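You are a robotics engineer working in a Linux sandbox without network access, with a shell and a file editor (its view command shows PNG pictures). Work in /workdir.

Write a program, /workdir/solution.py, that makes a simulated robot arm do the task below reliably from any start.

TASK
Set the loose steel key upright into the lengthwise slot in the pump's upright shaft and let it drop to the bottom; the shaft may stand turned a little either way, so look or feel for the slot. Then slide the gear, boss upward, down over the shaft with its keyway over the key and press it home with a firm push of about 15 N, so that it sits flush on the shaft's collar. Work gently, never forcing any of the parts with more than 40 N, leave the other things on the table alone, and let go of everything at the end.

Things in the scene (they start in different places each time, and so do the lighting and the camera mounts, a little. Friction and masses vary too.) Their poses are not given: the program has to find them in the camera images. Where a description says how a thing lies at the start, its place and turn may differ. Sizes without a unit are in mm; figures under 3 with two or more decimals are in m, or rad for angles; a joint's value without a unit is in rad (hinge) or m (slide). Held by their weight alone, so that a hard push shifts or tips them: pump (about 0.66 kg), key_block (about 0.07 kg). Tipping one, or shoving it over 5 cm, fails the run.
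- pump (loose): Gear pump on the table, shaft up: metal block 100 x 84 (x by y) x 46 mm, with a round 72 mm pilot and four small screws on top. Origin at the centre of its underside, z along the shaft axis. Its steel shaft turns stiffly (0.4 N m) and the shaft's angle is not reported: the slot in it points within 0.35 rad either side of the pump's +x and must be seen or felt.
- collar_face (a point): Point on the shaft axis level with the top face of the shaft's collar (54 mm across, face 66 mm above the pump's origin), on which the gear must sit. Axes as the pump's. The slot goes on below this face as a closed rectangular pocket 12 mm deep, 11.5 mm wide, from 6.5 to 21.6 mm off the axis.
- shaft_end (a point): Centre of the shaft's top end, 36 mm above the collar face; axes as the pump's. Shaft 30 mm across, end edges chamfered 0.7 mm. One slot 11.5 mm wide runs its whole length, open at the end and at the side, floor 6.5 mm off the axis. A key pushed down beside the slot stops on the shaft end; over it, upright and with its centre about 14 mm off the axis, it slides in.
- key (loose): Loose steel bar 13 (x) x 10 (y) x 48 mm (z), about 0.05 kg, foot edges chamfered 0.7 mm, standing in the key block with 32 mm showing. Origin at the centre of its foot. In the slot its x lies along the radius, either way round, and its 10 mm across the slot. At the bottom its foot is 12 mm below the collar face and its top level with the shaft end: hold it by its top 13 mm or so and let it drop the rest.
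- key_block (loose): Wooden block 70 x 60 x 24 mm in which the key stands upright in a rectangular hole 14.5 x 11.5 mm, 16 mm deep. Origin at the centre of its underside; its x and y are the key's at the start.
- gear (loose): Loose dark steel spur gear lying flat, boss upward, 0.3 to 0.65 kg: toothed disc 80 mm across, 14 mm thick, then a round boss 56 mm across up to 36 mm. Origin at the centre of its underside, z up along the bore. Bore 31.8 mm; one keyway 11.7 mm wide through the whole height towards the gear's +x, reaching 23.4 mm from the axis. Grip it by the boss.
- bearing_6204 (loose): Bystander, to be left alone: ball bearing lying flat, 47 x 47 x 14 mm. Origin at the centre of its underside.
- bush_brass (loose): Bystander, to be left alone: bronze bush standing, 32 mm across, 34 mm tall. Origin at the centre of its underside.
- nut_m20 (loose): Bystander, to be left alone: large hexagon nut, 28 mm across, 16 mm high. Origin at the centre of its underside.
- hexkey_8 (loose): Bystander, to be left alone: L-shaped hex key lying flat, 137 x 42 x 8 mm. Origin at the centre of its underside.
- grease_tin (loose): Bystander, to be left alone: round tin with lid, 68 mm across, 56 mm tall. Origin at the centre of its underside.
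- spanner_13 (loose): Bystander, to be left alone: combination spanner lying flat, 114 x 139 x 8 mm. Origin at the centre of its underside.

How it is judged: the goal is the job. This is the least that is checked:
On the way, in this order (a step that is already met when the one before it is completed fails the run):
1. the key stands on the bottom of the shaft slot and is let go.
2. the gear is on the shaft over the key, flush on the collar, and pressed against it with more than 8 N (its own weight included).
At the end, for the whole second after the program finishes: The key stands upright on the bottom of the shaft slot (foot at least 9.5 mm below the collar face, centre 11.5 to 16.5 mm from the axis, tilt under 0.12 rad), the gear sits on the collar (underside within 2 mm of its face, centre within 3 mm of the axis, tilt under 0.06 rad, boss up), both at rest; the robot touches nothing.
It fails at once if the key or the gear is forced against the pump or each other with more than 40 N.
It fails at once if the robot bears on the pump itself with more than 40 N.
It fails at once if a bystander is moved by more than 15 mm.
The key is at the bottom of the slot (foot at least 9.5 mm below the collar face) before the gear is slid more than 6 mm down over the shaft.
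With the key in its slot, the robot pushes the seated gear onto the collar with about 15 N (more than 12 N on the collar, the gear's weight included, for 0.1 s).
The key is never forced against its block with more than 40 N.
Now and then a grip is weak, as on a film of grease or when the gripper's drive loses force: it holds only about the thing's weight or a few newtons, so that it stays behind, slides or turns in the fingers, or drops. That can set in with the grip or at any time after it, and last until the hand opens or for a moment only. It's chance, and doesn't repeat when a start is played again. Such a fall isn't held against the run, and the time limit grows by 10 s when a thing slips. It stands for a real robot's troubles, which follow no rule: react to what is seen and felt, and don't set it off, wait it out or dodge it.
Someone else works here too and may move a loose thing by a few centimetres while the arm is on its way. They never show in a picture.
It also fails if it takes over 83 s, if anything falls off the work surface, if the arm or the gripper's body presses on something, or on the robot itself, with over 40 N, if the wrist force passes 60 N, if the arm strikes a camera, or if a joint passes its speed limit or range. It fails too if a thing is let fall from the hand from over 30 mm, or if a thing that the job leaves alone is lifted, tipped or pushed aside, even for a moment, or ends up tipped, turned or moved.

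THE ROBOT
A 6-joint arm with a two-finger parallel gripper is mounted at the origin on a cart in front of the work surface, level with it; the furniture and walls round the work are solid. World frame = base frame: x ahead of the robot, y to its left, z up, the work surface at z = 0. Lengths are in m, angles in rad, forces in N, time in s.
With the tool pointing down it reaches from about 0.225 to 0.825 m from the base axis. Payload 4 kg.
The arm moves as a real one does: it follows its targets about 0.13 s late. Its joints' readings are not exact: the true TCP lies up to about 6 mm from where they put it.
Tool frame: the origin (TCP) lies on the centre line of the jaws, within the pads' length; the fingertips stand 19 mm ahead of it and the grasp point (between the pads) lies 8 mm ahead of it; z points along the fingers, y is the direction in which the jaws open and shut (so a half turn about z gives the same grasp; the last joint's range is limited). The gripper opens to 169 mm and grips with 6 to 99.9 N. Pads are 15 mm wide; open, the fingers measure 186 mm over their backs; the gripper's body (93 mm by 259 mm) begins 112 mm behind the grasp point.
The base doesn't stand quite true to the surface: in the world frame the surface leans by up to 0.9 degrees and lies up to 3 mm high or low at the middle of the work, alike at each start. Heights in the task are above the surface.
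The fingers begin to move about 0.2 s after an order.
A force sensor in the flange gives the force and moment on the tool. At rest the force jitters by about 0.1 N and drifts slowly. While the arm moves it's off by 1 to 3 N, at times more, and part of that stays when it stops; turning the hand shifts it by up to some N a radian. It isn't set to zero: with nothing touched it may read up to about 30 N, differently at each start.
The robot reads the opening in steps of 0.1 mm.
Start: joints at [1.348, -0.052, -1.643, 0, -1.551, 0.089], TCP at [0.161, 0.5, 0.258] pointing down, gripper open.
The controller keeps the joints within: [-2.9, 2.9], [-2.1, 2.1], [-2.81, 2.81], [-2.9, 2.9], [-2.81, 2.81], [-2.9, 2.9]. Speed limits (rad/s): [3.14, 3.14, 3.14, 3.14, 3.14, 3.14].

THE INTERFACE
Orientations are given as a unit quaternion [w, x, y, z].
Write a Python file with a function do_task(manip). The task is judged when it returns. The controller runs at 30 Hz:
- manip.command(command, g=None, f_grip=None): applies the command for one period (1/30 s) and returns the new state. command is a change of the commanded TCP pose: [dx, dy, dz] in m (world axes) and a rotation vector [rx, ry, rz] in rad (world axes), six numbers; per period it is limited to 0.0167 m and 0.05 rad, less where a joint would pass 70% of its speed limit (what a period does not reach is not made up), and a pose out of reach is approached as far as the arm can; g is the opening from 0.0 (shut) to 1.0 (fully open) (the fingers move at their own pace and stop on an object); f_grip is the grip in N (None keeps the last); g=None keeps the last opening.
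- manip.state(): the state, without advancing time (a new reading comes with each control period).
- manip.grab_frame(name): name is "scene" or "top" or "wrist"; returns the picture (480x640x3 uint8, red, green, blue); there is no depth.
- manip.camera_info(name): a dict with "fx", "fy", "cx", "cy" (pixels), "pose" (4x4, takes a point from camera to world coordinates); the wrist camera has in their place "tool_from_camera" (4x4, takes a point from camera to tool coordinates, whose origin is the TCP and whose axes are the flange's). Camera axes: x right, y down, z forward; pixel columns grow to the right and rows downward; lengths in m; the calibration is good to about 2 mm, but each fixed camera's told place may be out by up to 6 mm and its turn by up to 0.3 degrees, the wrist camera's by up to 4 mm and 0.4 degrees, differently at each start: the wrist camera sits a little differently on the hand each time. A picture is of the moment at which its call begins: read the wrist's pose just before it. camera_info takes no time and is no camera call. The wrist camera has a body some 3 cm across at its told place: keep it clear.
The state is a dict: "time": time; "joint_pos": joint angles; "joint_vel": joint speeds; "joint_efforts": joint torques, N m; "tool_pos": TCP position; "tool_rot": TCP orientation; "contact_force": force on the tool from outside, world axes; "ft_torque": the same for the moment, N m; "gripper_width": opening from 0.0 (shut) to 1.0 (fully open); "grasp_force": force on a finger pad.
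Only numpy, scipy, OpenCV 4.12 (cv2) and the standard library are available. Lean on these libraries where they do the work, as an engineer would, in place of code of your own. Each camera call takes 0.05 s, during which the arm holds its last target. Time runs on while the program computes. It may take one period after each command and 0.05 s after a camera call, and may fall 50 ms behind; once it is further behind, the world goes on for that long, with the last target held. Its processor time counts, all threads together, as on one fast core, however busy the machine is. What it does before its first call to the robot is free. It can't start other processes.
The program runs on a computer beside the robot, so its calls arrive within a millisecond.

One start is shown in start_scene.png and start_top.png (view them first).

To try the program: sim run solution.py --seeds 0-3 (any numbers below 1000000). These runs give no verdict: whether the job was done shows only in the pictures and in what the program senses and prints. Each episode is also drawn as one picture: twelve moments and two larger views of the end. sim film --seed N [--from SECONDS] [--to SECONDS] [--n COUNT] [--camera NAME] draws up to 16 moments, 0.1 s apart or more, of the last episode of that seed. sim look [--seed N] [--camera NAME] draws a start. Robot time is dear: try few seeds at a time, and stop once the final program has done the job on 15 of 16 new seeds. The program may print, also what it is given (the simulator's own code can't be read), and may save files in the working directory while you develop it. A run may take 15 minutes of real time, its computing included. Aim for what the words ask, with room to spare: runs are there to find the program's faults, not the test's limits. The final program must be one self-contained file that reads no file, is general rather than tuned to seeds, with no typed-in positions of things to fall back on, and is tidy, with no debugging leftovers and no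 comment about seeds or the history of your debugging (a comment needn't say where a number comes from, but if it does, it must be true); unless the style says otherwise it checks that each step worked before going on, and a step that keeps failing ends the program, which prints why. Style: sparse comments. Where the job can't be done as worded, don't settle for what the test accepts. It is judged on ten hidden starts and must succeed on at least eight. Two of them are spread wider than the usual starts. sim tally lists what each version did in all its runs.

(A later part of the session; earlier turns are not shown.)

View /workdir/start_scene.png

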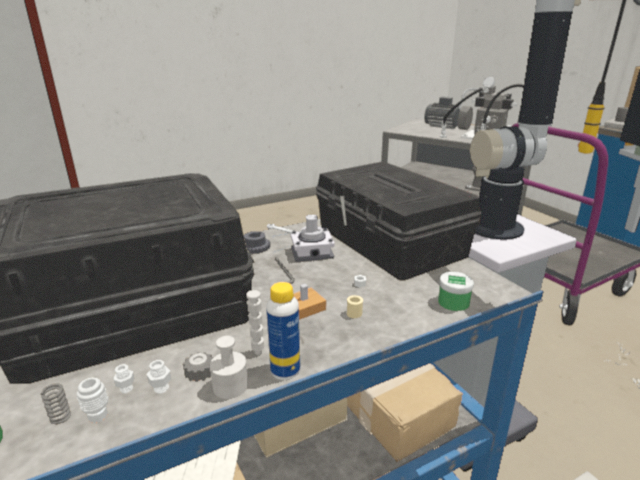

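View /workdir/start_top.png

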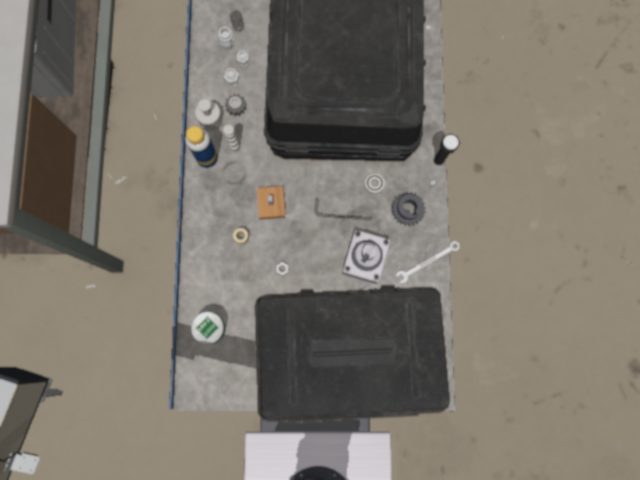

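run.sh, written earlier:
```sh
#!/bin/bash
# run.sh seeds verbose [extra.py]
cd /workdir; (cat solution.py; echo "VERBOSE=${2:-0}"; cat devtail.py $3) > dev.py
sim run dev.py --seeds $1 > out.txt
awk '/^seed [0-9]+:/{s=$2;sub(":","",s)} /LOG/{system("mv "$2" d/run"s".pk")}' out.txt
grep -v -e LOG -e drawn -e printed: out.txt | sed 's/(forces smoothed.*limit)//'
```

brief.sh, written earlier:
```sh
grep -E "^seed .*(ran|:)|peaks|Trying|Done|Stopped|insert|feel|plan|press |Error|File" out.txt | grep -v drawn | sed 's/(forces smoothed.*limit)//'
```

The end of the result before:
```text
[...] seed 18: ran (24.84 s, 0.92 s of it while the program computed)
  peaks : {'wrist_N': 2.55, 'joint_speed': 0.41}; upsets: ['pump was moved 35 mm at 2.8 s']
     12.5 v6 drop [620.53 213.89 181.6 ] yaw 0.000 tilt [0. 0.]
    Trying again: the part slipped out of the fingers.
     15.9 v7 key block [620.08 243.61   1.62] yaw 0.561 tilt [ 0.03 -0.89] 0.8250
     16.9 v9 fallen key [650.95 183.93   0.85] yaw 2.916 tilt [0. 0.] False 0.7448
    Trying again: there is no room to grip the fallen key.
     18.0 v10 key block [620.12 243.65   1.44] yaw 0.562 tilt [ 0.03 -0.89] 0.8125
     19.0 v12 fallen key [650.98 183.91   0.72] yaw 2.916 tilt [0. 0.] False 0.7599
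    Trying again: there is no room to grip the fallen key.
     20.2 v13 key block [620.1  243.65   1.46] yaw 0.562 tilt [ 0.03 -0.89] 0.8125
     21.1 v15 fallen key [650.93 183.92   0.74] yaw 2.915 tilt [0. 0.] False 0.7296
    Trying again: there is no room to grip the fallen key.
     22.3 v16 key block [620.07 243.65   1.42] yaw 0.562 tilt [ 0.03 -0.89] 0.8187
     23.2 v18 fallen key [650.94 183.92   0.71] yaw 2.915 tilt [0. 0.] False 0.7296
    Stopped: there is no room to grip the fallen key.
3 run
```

```bash
cd /workdir; cat > xC.py <<'E'
_c=[0,0]
Job.plan_key=lambda s,key:(1 if heading(key)<0 else 3,grasp(KEY_LENGTH-KEY_HOLD))
_lu=Job.line_up
def lu(s,target,held,solid,*a):
    return _lu(s,target if solid is KEY_SOLID else pose([0,-.0005,0])@target@spin(-.11),held,solid,*a)
Job.line_up=lu
_pg=Job.plan_gear
def pg(s,*a):
    _c[1]+=1
    return None if _c[1]==1 else _pg(s,*a)
Job.plan_gear=pg
E
./run.sh 11,17 1 xC.py > /dev/null; sh brief.sh; sed -n '/^class Arm/,$p' solution.py | head -c 27000
```

```text
seed 11: ran (78.79 s, 0.39 s of it while the program computed)
  peaks : {'wrist_N': 17.02, 'joint_speed': 0.51}
      6.2 v3 plan key 3 [ 629.44 -180.08   59.81] yaw -1.123 tilt [-0.69  0.34] -0.0008
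    Trying again: the grip on the key is weak.
     14.9 v8 plan key 3 [ 628.25 -180.61   59.1 ] yaw -1.121 tilt [-0.69  0.34] 0.0005
    Trying again: the grip on the key is weak.
     23.5 v13 plan key 3 [ 629.11 -180.21   59.29] yaw -1.122 tilt [-0.69  0.34] -0.0004
    Trying again: the grip on the key is weak.
     31.8 v18 plan key 3 [ 628.62 -180.41   59.43] yaw -1.122 tilt [-0.69  0.34] 0.0001
     46.4 v23 insert 0.0361 0.0368 0.0000 [-0.56 -0.05  0.09]
     46.4 v24 stuck? 0.6818 0.1818
     51.2 v25 feel 0.0008
     53.2 v26 plan gear [618.04 118.77  36.88] yaw -0.019 tilt [-0.69  0.34] 0.0540
     60.4 v29 plan gear [618.04 118.77  36.88] yaw -0.019 tilt [-0.69  0.34] 0.0540
     74.3 v34 insert 0.0366 0.0370 2.0000 [-1.27 -1.86 -0.43]
     75.7 v35 press 0.0074 [-5.45 -0.86 21.38]
     75.9 v36 press gap 0.0019
    Done: the key is in its slot and the gear is pressed home.
seed 17: ran (50.29 s, 0.34 s of it while the program computed)
  peaks : {'wrist_N': 16.51, 'joint_speed': 0.44}
      7.4 v3 plan key 1 [572.38 225.33  63.22] yaw 0.747 tilt [-0.25  0.77] 0.0530
     19.6 v8 insert 0.0362 0.0367 0.0000 [ 0.25 -0.52  0.04]
     19.6 v9 stuck? 0.8636 0.3182
     24.4 v10 feel 0.0009
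     26.4 v11 plan gear [ 618.02 -239.6    34.72] yaw -0.078 tilt [-0.25  0.77] 0.0545
     33.6 v14 plan gear [ 618.02 -239.6    34.72] yaw -0.318 tilt [-0.25  0.77] 0.0581
     45.8 v19 insert 0.0364 0.0370 0.0000 [-0.52 -0.59  0.23]
     47.3 v20 press 0.0087 [-4.31 -1.36 19.34]
     47.5 v21 press gap 0.0001
    Done: the key is in its slot and the gear is pressed home.
class Arm:
    """Moves the TCP, as the joints report it, in hand coordinates."""

    def __init__(self, manip):
        self.manip, self.state = manip, manip.state()
        self.goal = hand_coords(self.pose)
        self.sent, self.trim = self.pose, np.zeros(6)
        self.zero = np.array(self.state["contact_force"])
        self.lens = manip.camera_info("wrist")
        self.mount = np.array(self.lens["tool_from_camera"])
        self.level, self.grip = np.eye(3), KEY_GRIP
        self.load = self.load_width = self.lost_at = None

    @property
    def up(self):
        return np.r_[self.level[:, 2], 0, 0, 0]

    @property
    def pose(self):
        return pose(self.state["tool_pos"], Rot.from_quat(np.roll(self.state["tool_rot"], -1)).as_matrix())

    @property
    def coords(self):
        return hand_coords(self.pose)

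    @property
    def width(self):
        return self.state["gripper_width"] * STROKE

    @property
    def force(self):
        return self.state["contact_force"] - self.zero

    def grip_weak(self):
        return self.state["grasp_force"] < 0.6 * self.grip

    def step(self, q=None, width=None, grip=None):
        self.grip = grip or self.grip
        if q is not None:
            self.goal = np.array(q, float)
        T = hand_pose(self.goal + self.trim)
        change = np.r_[T[:3, 3] - self.sent[:3, 3], Rot.from_matrix(T[:3, :3] @ self.sent[:3, :3].T).as_rotvec()]
        self.state = self.manip.command(change, None if width is None else width / STROKE, grip)
        self.sent = T
        if self.load is not None and self.lost_at is None and self.width < 0.8 * self.load_width:
            self.lost_at = self.pose

    def check_load(self):
        if self.load is not None and self.lost_at is not None:
            raise Failure("the part slipped out of the fingers")

    def wait(self, seconds):
        """Hold still; the mean force meanwhile."""
        readings = []
        for _ in range(round(seconds / DT)):
            self.step()
            readings.append(self.force)
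        return np.mean(readings, axis=0)

    def tare(self):
        self.zero = self.zero + self.wait(0.17)

    def move(self, q, speed=0.35, until=lambda: False):
        start, d = self.goal, q - self.goal
        length, angle = norm(d[:3]), norm(d[3:])
        seconds = max(1.88 * length / speed, 1.88 * angle / 1.4, np.sqrt(5.8 * length), np.sqrt(angle), DT)
        recent = deque([(self.force, start)], 7)
        for u in np.linspace(0, 1, int(np.ceil(seconds / DT)) + 1)[1:]:
            self.step(start + d * u ** 3 * (10 - 15 * u + 6 * u * u))
            recent.append((self.force, self.coords))
            change = self.force - recent[0][0]
            if max(change[2], norm(change[:2])) > BUMP and d[2] < 0.9 * length:
                for back in np.linspace(self.goal, recent[0][1], 2 + int(norm(self.goal - recent[0][1]) / 0.012))[1:]:
                    self.step(back)
                self.wait(0.4)
                self.goal = self.coords
                self.sent = hand_pose(self.goal + self.trim)
                raise Failure("the hand bumped into something")
            if until():
                self.step(self.coords)
                break
        self.check_load()

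    def travel(self, q, floor=CRUISE):
        """Go to q, crossing no lower than `floor` and as much higher as the furniture asks."""
        margin = min(0.012, min(clearance(hand_pose(w), self.load) for w in (self.goal, q)) - 1 * MM)
        for height in np.arange(floor, 0.34, 0.015):
            a, b = self.goal.copy(), np.array(q, float)
            a[2], b[2] = max(a[2], height), max(b[2], height)
            if all(clearance(hand_pose(w), self.load) > margin for w in np.linspace(a, b, 20)):
                break
        for w in (a, b):
            if np.abs(w - self.goal).max() > 3 * MM and np.abs(w - q).max() > 3 * MM:
                self.move(w)
        self.move(q)

    def settle(self, tolerance=0.3 * MM):
        """Trim out the servo's standing error."""
        self.wait(0.23)
        good = 0
        for _ in range(24):
            error = self.goal - self.coords
            good = good + 1 if np.abs(error * [1, 1, 0.5, 0.05, 0.05, 0.05]).max() < tolerance else 0
            if good >= 3:
                break
            self.trim = np.clip(self.trim + 0.07 * error, -0.01, 0.01)
            self.step()

    def jaws(self, width, grip=None):
        self.step(width=width, grip=grip)
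        self.wait(0.27)
        widths = [self.width]
        while len(widths) < 60 and (len(widths) < 4 or np.ptp(widths[-4:]) > 0.15 * MM):
            self.step()
            widths.append(self.width)

    def hold(self, load):
        self.load, self.load_width, self.lost_at = load, self.width, None

    def release(self, width):
        self.load = None
        self.jaws(width)

    def track(self, q):
        """One step of a descent, trimming out sideways error unless something pushes sideways."""
        self.step(q)
        self.check_load()
        error = self.goal - self.coords
        if norm(self.force[:2]) < 2.5:
            self.trim[:2] += 0.05 * (error - (error @ self.up) * self.up)[:2]

    def lower(self, distance, speed, limit=5.0):
        """Go down; how far the hand had come when it met something, or None if it met nothing."""
        self.tare()
        start = self.goal
        for s in np.r_[np.arange(0, distance, speed * DT)[1:], [distance] * 5]:
            self.track(start - s * self.up)
            if self.force[2] > limit:
                depth = (start - self.coords) @ self.up
                self.step(start - depth * self.up)
                return depth
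        return None

    def lift(self, distance):
        self.move(self.goal + distance * self.up, 0.2)

    def lift_load(self, distance):
        """Lift slowly; stops and returns False as soon as the grip weakens."""
        target = self.goal + distance * self.up
        self.move(target, 0.06, self.grip_weak)
        return np.allclose(self.goal, target)

    def insert(self, distance, entry, push=6.0):
        """Go down with a light push, slowly for the first `entry`; while blocked, circle and twist ever wider."""
        self.tare()
        start, s, blocked, offset = self.goal, 0.0, 0.0, np.zeros(6)
        for _ in range(round(9 / DT)):
            depth, force = (start - self.coords) @ self.up, self.force[2]
            if depth > distance - 0.7 * MM or blocked > 3.5:
                break
            if force > 0.6 * push:
                blocked += DT
                radius, twist = min(0.7 * blocked, 1.6) * MM, min(0.03 + 0.04 * blocked, 0.11)
                offset = np.array([radius * np.cos(9 * blocked), radius * np.sin(9 * blocked), 0, 0, 0,
                                   twist * np.sin(4 * blocked)])
            elif depth > entry:
                offset *= 0.9
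            if force < 0.35 * push:
                s += (0.025 if depth > entry else 0.01) * DT
            else:
                s += 3e-5 * (push - force)
            s = min(s, distance + 2e-4 * max(force, 0))
            self.track(start - s * self.up + offset)
        note("insert", depth, distance, blocked, self.force)
        return depth > distance - 0.7 * MM

    def press(self, force, travel):
        """Push down with `force` for a moment; False if nothing bears it within `travel`."""
        start, s, firm = self.goal, 0.0, 0
        for _ in range(round(5 / DT)):
            firm = firm + 1 if self.force[2] > force - 2 else 0
            if firm >= 12 or s > travel:
                break
            s += np.clip(3e-5 * (force - self.force[2]), -0.3 * MM, 0.3 * MM)
            self.step(start - s * self.up)
        note("press", s, self.force)
        self.move(start - ((start - self.coords) @ self.up) * self.up)
        return firm >= 12

    def calibrate(self):
        """Correct the wrist camera's mount from where it sees the finger pads."""
        view = View(self.manip.grab_frame("wrist"), self.lens, self.mount)
        edges = pad_edges(self.width)
        guesses = [pose(p) for p in cuboid(np.arange(-6, 6.1), np.arange(-5, 5.1), (-3, 0, 3))]
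        T = choose([view.fit(edges, view.best(edges, guesses))], 0.5, "pair of finger pads")
        self.mount = inv(T) @ self.mount

    def look(self):
        self.state = self.manip.state()
        T, w = self.pose, self.width / MM / 2
        solids = [cuboid((-47, 46), (-130, 130), (-149,))]
        for s in (-1, 1):
            solids.append(np.vstack([cuboid((-9, 9), (s * (w - 1), s * (w + 10)), (20,)),
                                     cuboid((-12, 12), (s * (w - 1), s * (w + 20)), (-50,))]))
            solids.append(cuboid((-15, 15), (s * w, s * (w + 60)), (-85, -104)))
        return View(self.manip.grab_frame("wrist"), self.lens, T @ self.mount, [apply(T, s) for s in solids])

    def overview(self):
        info = self.manip.camera_info("top")
        return View(self.manip.grab_frame("top"), info, np.array(info["pose"]))


# ---------------------------------------------------------------- the job

class Job:
    def __init__(self, manip):
        self.arm = Arm(manip)
        self.arm.calibrate()
        view = self.arm.overview()
        self.pump, self.gear, self.block = spot_pump(view), spot_gear(view), spot_block(view)
        self.slot = 0.0
        self.key_left = None  # the hand's pose when the key last left it

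    @property
    def shaft(self):
        return self.pump @ spin(self.slot)

    def raised(self, T, height):
        return pose(height * self.arm.up[:3]) @ T

    def look_at(self, T, yaw=0.0, back=0.06, height=CRUISE):
        arm = self.arm
        q = np.r_[T[0, 3] - back * np.cos(yaw), T[1, 3] - back * np.sin(yaw), height, lean_of(arm.up), yaw]
        middle = bearing(pose(q[:3]))
        q[5] = np.clip(yaw, middle - 2.8, middle + 2.8)
        while clearance(hand_pose(q), arm.load) < 0.015:
            q[2] += 0.005
        arm.travel(q, height)
        arm.wait(0.27)
        return arm.look()

    def seek(self, last, find, spot_it, back, height=CRUISE):
        """Find a part with the wrist camera; failing that, stand aside and ask the top camera where to look."""
        try:
            return find(self.look_at(last, 0, back, height), last)
        except Failure:
            self.arm.travel(ASIDE)
            last = pose(spot_it(self.arm.overview())[:3, 3], self.arm.level)
            return find(self.look_at(last, 0, back + 0.02, height), last)

    def survey_pump(self):
        def find(view, last):
            T = find_pump(view, last)
            edges = pump_edges(view, T)
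            T = view.fit(edges, T, range(6), (2, 1.5))[0]
            edges = np.vstack([edges, placed(np.vstack([SHAFT_RIM, SLOT]), spin(find_slot(view, T)))])
            T = view.fit(edges, T, range(6), (2, 1.5, 1.5, 1.5))[0]
            self.slot = find_slot(view, T)
            return T

        self.pump = self.seek(self.pump, find, spot_pump, 0.09, 0.145)
        self.arm.level = turn([*lean_of(self.pump[:3, 2]), 0])

    def hover(self, part, hand, find, gap):
        """Centre the hand `gap` above its grasp of a part, by sight; the part's pose."""
        arm = self.arm
        for k in range(4):
            if room(part @ hand) < -4 * MM:
                raise Failure("there is no room for the hand")
            q = hand_coords(self.raised(part @ hand, gap))
            away = norm((q - arm.goal)[:2])
            if k and away < 3 * MM:
                arm.move(q)
                return part
            arm.travel(q, q[2] if away < 0.015 and norm((q - arm.goal)[3:]) < 0.7 else CRUISE)
            arm.settle(0.8 * MM)
            part = find(arm.look(), part)
        raise Failure("the part does not stay in one place")

    def close_on(self, part, hand, find, gap, width, grip):
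        """Go down on a part and grip it; its pose in the hand."""
        arm = self.arm
        part, opening = self.hover(part, hand, find, gap), arm.width
        if arm.lower(gap, 0.04, 6) is not None:
            arm.lift(gap)
            raise Failure("the hand met something on the way down")
        arm.jaws(0, grip)
        if abs(arm.width - width) > 1.5 * MM or arm.grip_weak():
            self.let_go(opening)
            raise Failure("the grip did not take")
        return inv(arm.pose) @ part

    def let_go(self, opening):
        self.arm.release(opening)
        self.arm.lift(0.04)

    def line_up(self, target, held, solid, find_held, check_held):
        """Bring the held part to `target` (shaft frame), watching both the part and the pump."""
        arm = self.arm
        q = hand_coords(self.shaft @ target @ inv(held))
        view = self.look_at(self.pump, q[5], 0.065, q[2] + 0.02)
        for k in range(5):
            arm.check_load()
            held = (check_held if k else find_held)(view, arm, held)
            self.pump = find_pump(view.behind(apply(arm.pose @ held, solid)), self.pump)
            T = self.shaft @ target @ inv(held)
            if room(T, 2.87) < 0:
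                raise Failure("there is no room for the hand at the pump")
            q = hand_coords(T)
            if norm((q - arm.goal)[:2]) < 2 * MM:
                arm.move(q)
                arm.settle()
                return held
            arm.travel(q + 7 * MM * arm.up, q[2])
            arm.wait(0.33)
            view = arm.look()
        raise Failure("the part does not come to rest over the shaft")

    # ------------------------------------------------------------ key
    # While the key is handled, its frame is turned so that y runs from pad to pad.

    def room_at(self, T, opening):
        hover = self.raised(T, 6 * MM)
        return min(room(T), finger_room(hover, opening, self.pump, PUMP_BOXES),
                   finger_room(hover, opening, self.block, BLOCK_BOXES))

    def plan_slotting(self, hand, across):
        """The roomier of the key's two poses over the slot, and its merit."""
        options = []
        for angle in np.array([0, np.pi]) + across * np.pi / 2:
            target = pose([KEY_RADIUS, 0, SHAFT_END + 5 * MM]) @ spin(angle)
            put = self.raised(self.shaft @ target @ hand, -0.037)
            options.append((min(room(put), 0.012) - 0.001 * abs(heading(put)), target))
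        return max(options, key=lambda o: o[0])

    def plan_key(self, key):
        """Quarter turns about the key and the grasp that leave most room."""
        options = []
        for pitch in np.arange(-0.6, 0.61, 0.15):
            hand = grasp(KEY_LENGTH - KEY_HOLD, 0, pitch)
            for quarters in range(4):
                take = key @ spin(quarters * np.pi / 2) @ hand
                merit = min(self.room_at(take, KEY_OPENING), 0.012) + self.plan_slotting(hand, quarters % 2)[0]
                cost = 0.001 * abs(heading(take)) + 0.01 * abs(pitch) + 0.003 * (quarters % 2)
                options.append((merit - cost, quarters, hand))
        return max(options, key=lambda o: o[0])[1:]

    def see_block(self, view, last):
        self.block = find_block(view, last, self.arm.level)
        return self.block

    def see_key(self, view, last):
        key = self.see_block(view, last) @ pose([0, 0, 8 * MM])
        key = choose([view.fit(KEY_TOP, view.best(KEY_TOP, shifts(key, 1, 0.5)), (0, 1), (1.5, 1.5))], 0.5, "key")
        return key @ spin(np.round(heading(inv(key) @ last) / (np.pi / 2)) * np.pi / 2)

    def take_key(self):
        arm = self.arm
        arm.step(width=KEY_OPENING)
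        key = self.seek(self.block, self.see_block, spot_block, 0.03) @ pose([0, 0, 8 * MM])
        see = self.see_key
        if self.key_left is not None and block_empty(arm.look(), key):
            view = self.look_at(self.key_left, back=0.08)
            key, upright = find_fallen_key(view, self.key_left[:2, 3], self.pump, self.block)
            key = leaned(key, arm.level, KEY_LENGTH) if upright else self.raise_key(leaned(key, arm.level, 0.012))
            see = partial(refind_fallen_key, upright=True)
        quarters, hand = self.plan_key(key)
        key = key @ spin(quarters * np.pi / 2)
        note("plan key", quarters, key @ hand, room(key @ hand))
        held = self.close_on(key, hand, see, 0.022, (13 if quarters % 2 else 10) * MM, KEY_GRIP)
        held, depth = pose([held[0, 3], 0, held[2, 3]], hand[:3, :3].T), arm.goal[2]
        held = inv(arm.pose) @ arm.look().fit(held_key_edges(arm.width)[0], arm.pose @ held, (0,), (2, 1.5, 1.5))[0]
        note("key gripped", held)
        arm.hold(apply(held, KEY_SOLID))
        try:
            firm = arm.lift_load(0.022)
            arm.wait(0.13)
            before, held = held, find_held_key(arm.look(), arm, held, over_slot=not firm)
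            if not firm or arm.grip_weak() or norm((held - before)[:3, 3]) > 3 * MM:
                raise Failure("the grip on the key is weak")
        except Failure:
            if arm.goal[2] - depth < 0.014:
                arm.load = None  # its foot is still in the hole
            self.return_key(held)
            raise
        return held

    def raise_key(self, key):
        """Stand a lying key up by lifting its head in a light pinch, so that it swings about its foot."""
        arm = self.arm
        # The two ends look alike; a key that falls foot first topples away from where it lands.
        key = key @ spin(np.pi * (key[:2, 0] @ (self.key_left - key)[:2, 3] < 0))
        lever, opening = KEY_LENGTH - KEY_HOLD / 2, 22 * MM

        def arc(thickness):
            a, h = np.linspace(0, np.pi / 2, 55), thickness / 2
            ahead, up = lever * (1 - np.cos(a)) + h * np.sin(a), lever * np.sin(a) - h * (1 - np.cos(a))
            return np.outer(ahead, key[:3, 0]) + np.outer(up, key[:3, 2])

        def space(hand):
            return min(3 * MM, *(self.room_at(pose(p) @ key @ hand, opening) for p in arc(0.013)[::18]))

        hand = max((pose([KEY_LENGTH / 2 - lever, 0, 0]) @ grasp(0, yaw, pitch)
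                    for pitch in (0, -0.2, 0.2, -0.4, 0.4) for yaw in np.pi * (np.arange(2) + (key[0, 0] < 0))), key=space)
        if space(hand) < 0:
            raise Failure("there is no room to grip the fallen key")
        arm.step(width=opening)
        key = self.hover(key, hand, partial(refind_fallen_key, upright=False), 0.025)
        try:
            depth = arm.lower(0.033, 0.02, 3)
            note("table", depth, key @ hand)
            if depth is None or depth < 0.019:
                raise Failure("the fingers do not get down beside the fallen key")
            arm.lift(1.5 * MM)
            arm.jaws(0, 6)
            width = 10 * MM if arm.width < 11.5 * MM else 13 * MM
            if abs(arm.width - width) > 1 * MM:
                raise Failure("the grip did not take")
            arm.jaws(width - PINCH)
            start, thickness = arm.goal, 23 * MM - width
            for shift in arc(thickness):
                arm.step(start + np.r_[shift, 0, 0, 0])
            arm.wait(0.3)
            self.key_left = arm.pose
        finally:
            self.let_go(opening)
        arm.step(width=KEY_OPENING)
        return key @ pose([(KEY_LENGTH + thickness) / 2, 0, 0]) @ spin(np.pi / 2 * (width > thickness))

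    def return_key(self, held):
        """Stand the key, if it is still in the hand, back in its block, and open the hand."""
        arm = self.arm
        try:
            for height in (40 * MM, 28 * MM) if arm.load is not None and arm.lost_at is None else ():
                angles = np.array([0, np.pi]) + (arm.width > 11.5 * MM) * np.pi / 2
                options = [self.block @ pose([0, 0, height]) @ spin(a) @ inv(held) for a in angles]
                q = hand_coords(max(options, key=lambda T: min(room(T), 0.005) + 0.001 * T[:3, 0] @ arm.pose[:3, 0]))
                if norm((q - arm.goal)[:2]) > 5 * MM:
                    arm.travel(q, 0.18)
                elif q[2] < arm.goal[2]:
                    arm.move(q)
                arm.settle()
                self.see_block(arm.look(), self.block)
            if arm.load is not None:
                arm.insert(0.014, 0.008)
        finally:
            self.key_left = arm.pose if arm.lost_at is None else arm.lost_at
            self.let_go(KEY_OPENING)

    def slot_key(self, held):
        arm = self.arm
        target = self.plan_slotting(inv(held), arm.width > 11.5 * MM)[1]
        try:
            for _ in range(2):
                held = self.line_up(target, held, KEY_SOLID, find_held_key, partial(find_held_key, over_slot=True))
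                free = apply(inv(held), cuboid((-7.5, 7.5), (0,), (19,)))[:, 2].min()
                if arm.insert(free + 1.5 * MM, 8 * MM):
                    break
            else:
                raise Failure("the key does not enter the slot")
            # With a greasy grip the hand can go all the way down while the key stays on the shaft end.
            view, head = arm.look(), held_key_edges(arm.width)[0]
            stuck = held @ pose([0, 0, free - 3.5 * MM])
            scores = [view.fit(head, arm.pose @ T, (0,), (1.5, 1))[1] for T in (held, stuck)]
            note("stuck?", *scores)
            if scores[1] > max(scores[0] + 0.3, 0.8):
                held = stuck
                raise Failure("the key was pushed up between the fingers")
        except Failure:
            if arm.lost_at is None or norm((arm.lost_at - self.pump)[:2, 3]) > 0.025:
                self.return_key(held)
                raise
        self.key_left = arm.pose
        arm.release(22 * MM)

    def feel_key(self):
        """Touch the key where it stands out beside the shaft; push its foot inward if it hangs on the collar."""
        arm = self.arm
        arm.lift(0.022)
        arm.step(width=0, grip=10)
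        yaw = np.pi * (self.shaft[0, 0] < 0)

        def tips_at(radius, height):
            return hand_coords(self.shaft @ pose([radius * MM, 0, 0]) @ grasp(height, yaw))

        for _ in range(3):
            arm.travel(tips_at(23.5, SHAFT_END + 20 * MM), 0)
            arm.wait(0.23)
            self.pump = find_pump(arm.look(), self.pump)
            arm.move(tips_at(23.5, SHAFT_END + 16 * MM))
            depth = arm.lower(21 * MM, 0.018, 3)
            note("feel", depth and 16 * MM - depth)
            if depth is None or depth > 12 * MM:
                arm.lift(0.02)
                if depth is None:
                    raise Failure("the key is not in the slot")
                return
            arm.lift(6 * MM)
            arm.move(tips_at(42, SHAFT_END + 16 * MM))
            if arm.lower(46 * MM, 0.04) is None:
                arm.move(tips_at(27.2, COLLAR + 6 * MM), 0.02, lambda: norm(arm.force) > 4)
                arm.wait(0.3)
                arm.move(tips_at(36, COLLAR + 6 * MM))
            arm.lift(0.05)
        raise Failure("the key does not drop to the bottom of the slot")

    def set_key(self):
        self.slot_key(self.take_key())
        self.feel_key()

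    # ------------------------------------------------------------ gear

    def plan_gear(self, start, goal):
        """The grasp that leaves most room with the gear at both poses, or None."""
        options = []
        for pitch in (0, 0.2, -0.2, 0.35, -0.35):
            upright = grasp(GEAR_TIPS, 0, pitch)
            for yaw in np.arange(-np.pi, np.pi, 0.06):
                hand = spin(yaw) @ upright
                take, put = start @ hand, goal @ hand
                space = min(room(take), room(put) - 3 * MM, 2 * finger_room(take, GEAR_OPENING, self.pump, PUMP_BOXES))
                if space > 2 * MM:
                    a, b = hand_coords(take)[5], hand_coords(put)[5]
                    near_stop = max(abs(a - bearing(take)), abs(b - bearing(put)), 2.6) - 2.6
                    cost = 0.002 * (abs(a - self.arm.goal[5]) + abs(b - a)) + 0.02 * (near_stop + abs(pitch))
                    options.append((min(space, 0.02) - cost, hand, space))
            if any(o[2] > 0.012 for o in options):
                break
        return max(options, key=lambda o: o[0], default=(0, None))[1]

    def see_gear(self, view, last):
        self.gear = find_gear(view, last, self.arm.level, self.pump)
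        if norm((self.gear - self.pump)[:2, 3]) < 0.03:
            self.pump = find_pump(view.behind(apply(self.gear, GEAR_SOLID)), self.pump)
        return self.gear

    def gear_seated(self):
        T = inv(self.shaft) @ self.gear
        note("seat", T)
        return norm(T[:2, 3]) < 4 * MM and abs(T[2, 3] - COLLAR) < 5 * MM

    def grip_gear(self, hand):
        note("plan gear", self.gear @ hand, room(self.gear @ hand))
        held = self.close_on(self.gear, hand, self.see_gear, 0.028, 55.5 * MM, GEAR_GRIP)
        self.arm.tare()
        return held

    def take_gear(self, hand):
        """Lift the gear a little; its pose in the hand and its weight."""
        arm = self.arm
        held = self.grip_gear(hand)
        arm.hold(apply(held, GEAR_SOLID))
        try:
            before = find_held_gear(arm.look(), arm, held)
            firm = arm.lift_load(0.012)
            arm.wait(0.17)
            weight = -arm.wait(0.13)[2]
            held = find_held_gear(arm.look(), arm, before)
            if not firm or arm.grip_weak() or norm((held - before)[:3, 3]) > 2.5 * MM:
                raise Failure("the grip on the gear is weak")
        except Failure:
            self.lay_gear(self.gear, held)
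            raise
        return held, np.clip(weight, 3, 6.4)

    def lay_gear(self, place, held):
        """Lay the gear, if it is still in the hand, down at `place`, and open the hand."""
        arm = self.arm
        try:
            arm.check_load()
            q = hand_coords(self.raised(place, 0.012) @ inv(held))
            if norm((q - arm.goal)[:2]) > 0.01:
                arm.travel(q, 0.18)
            elif abs(q[5] - arm.goal[5]) > 0.1:
                arm.travel(q, q[2])
            arm.wait(0.2)
            arm.lower(arm.goal[2] - q[2] + 0.013, 0.025, 4)
        finally:
            self.gear = place if arm.lost_at is None else arm.lost_at
            self.let_go(GEAR_OPENING)

    def turn_gear(self, goal):
        """Turn the gear where it lies, so that one grasp can then take it to `goal`; that grasp."""
        for angle in sorted(np.arange(-3, 3.1, 0.4), key=abs)[2:]:
            place = self.gear @ spin(angle)
            hand = self.plan_gear(self.gear, place)
            onward = None if hand is None else self.plan_gear(place, goal)
            if onward is not None:
                self.lay_gear(place, self.take_gear(hand)[0])
                return onward
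        raise Failure("there is no room to grip the gear")

    def gear_gap(self, held):
        """The held gear's pose in the hand, seen afresh, and its height above the collar."""
        held = find_held_gear(self.arm.look(), self.arm, held)
        return held, (inv(self.shaft) @ self.arm.pose @ held)[2, 3] - COLLAR

    def slide_gear_on(self, held):
        target = pose([0, 0, SHAFT_EN
```

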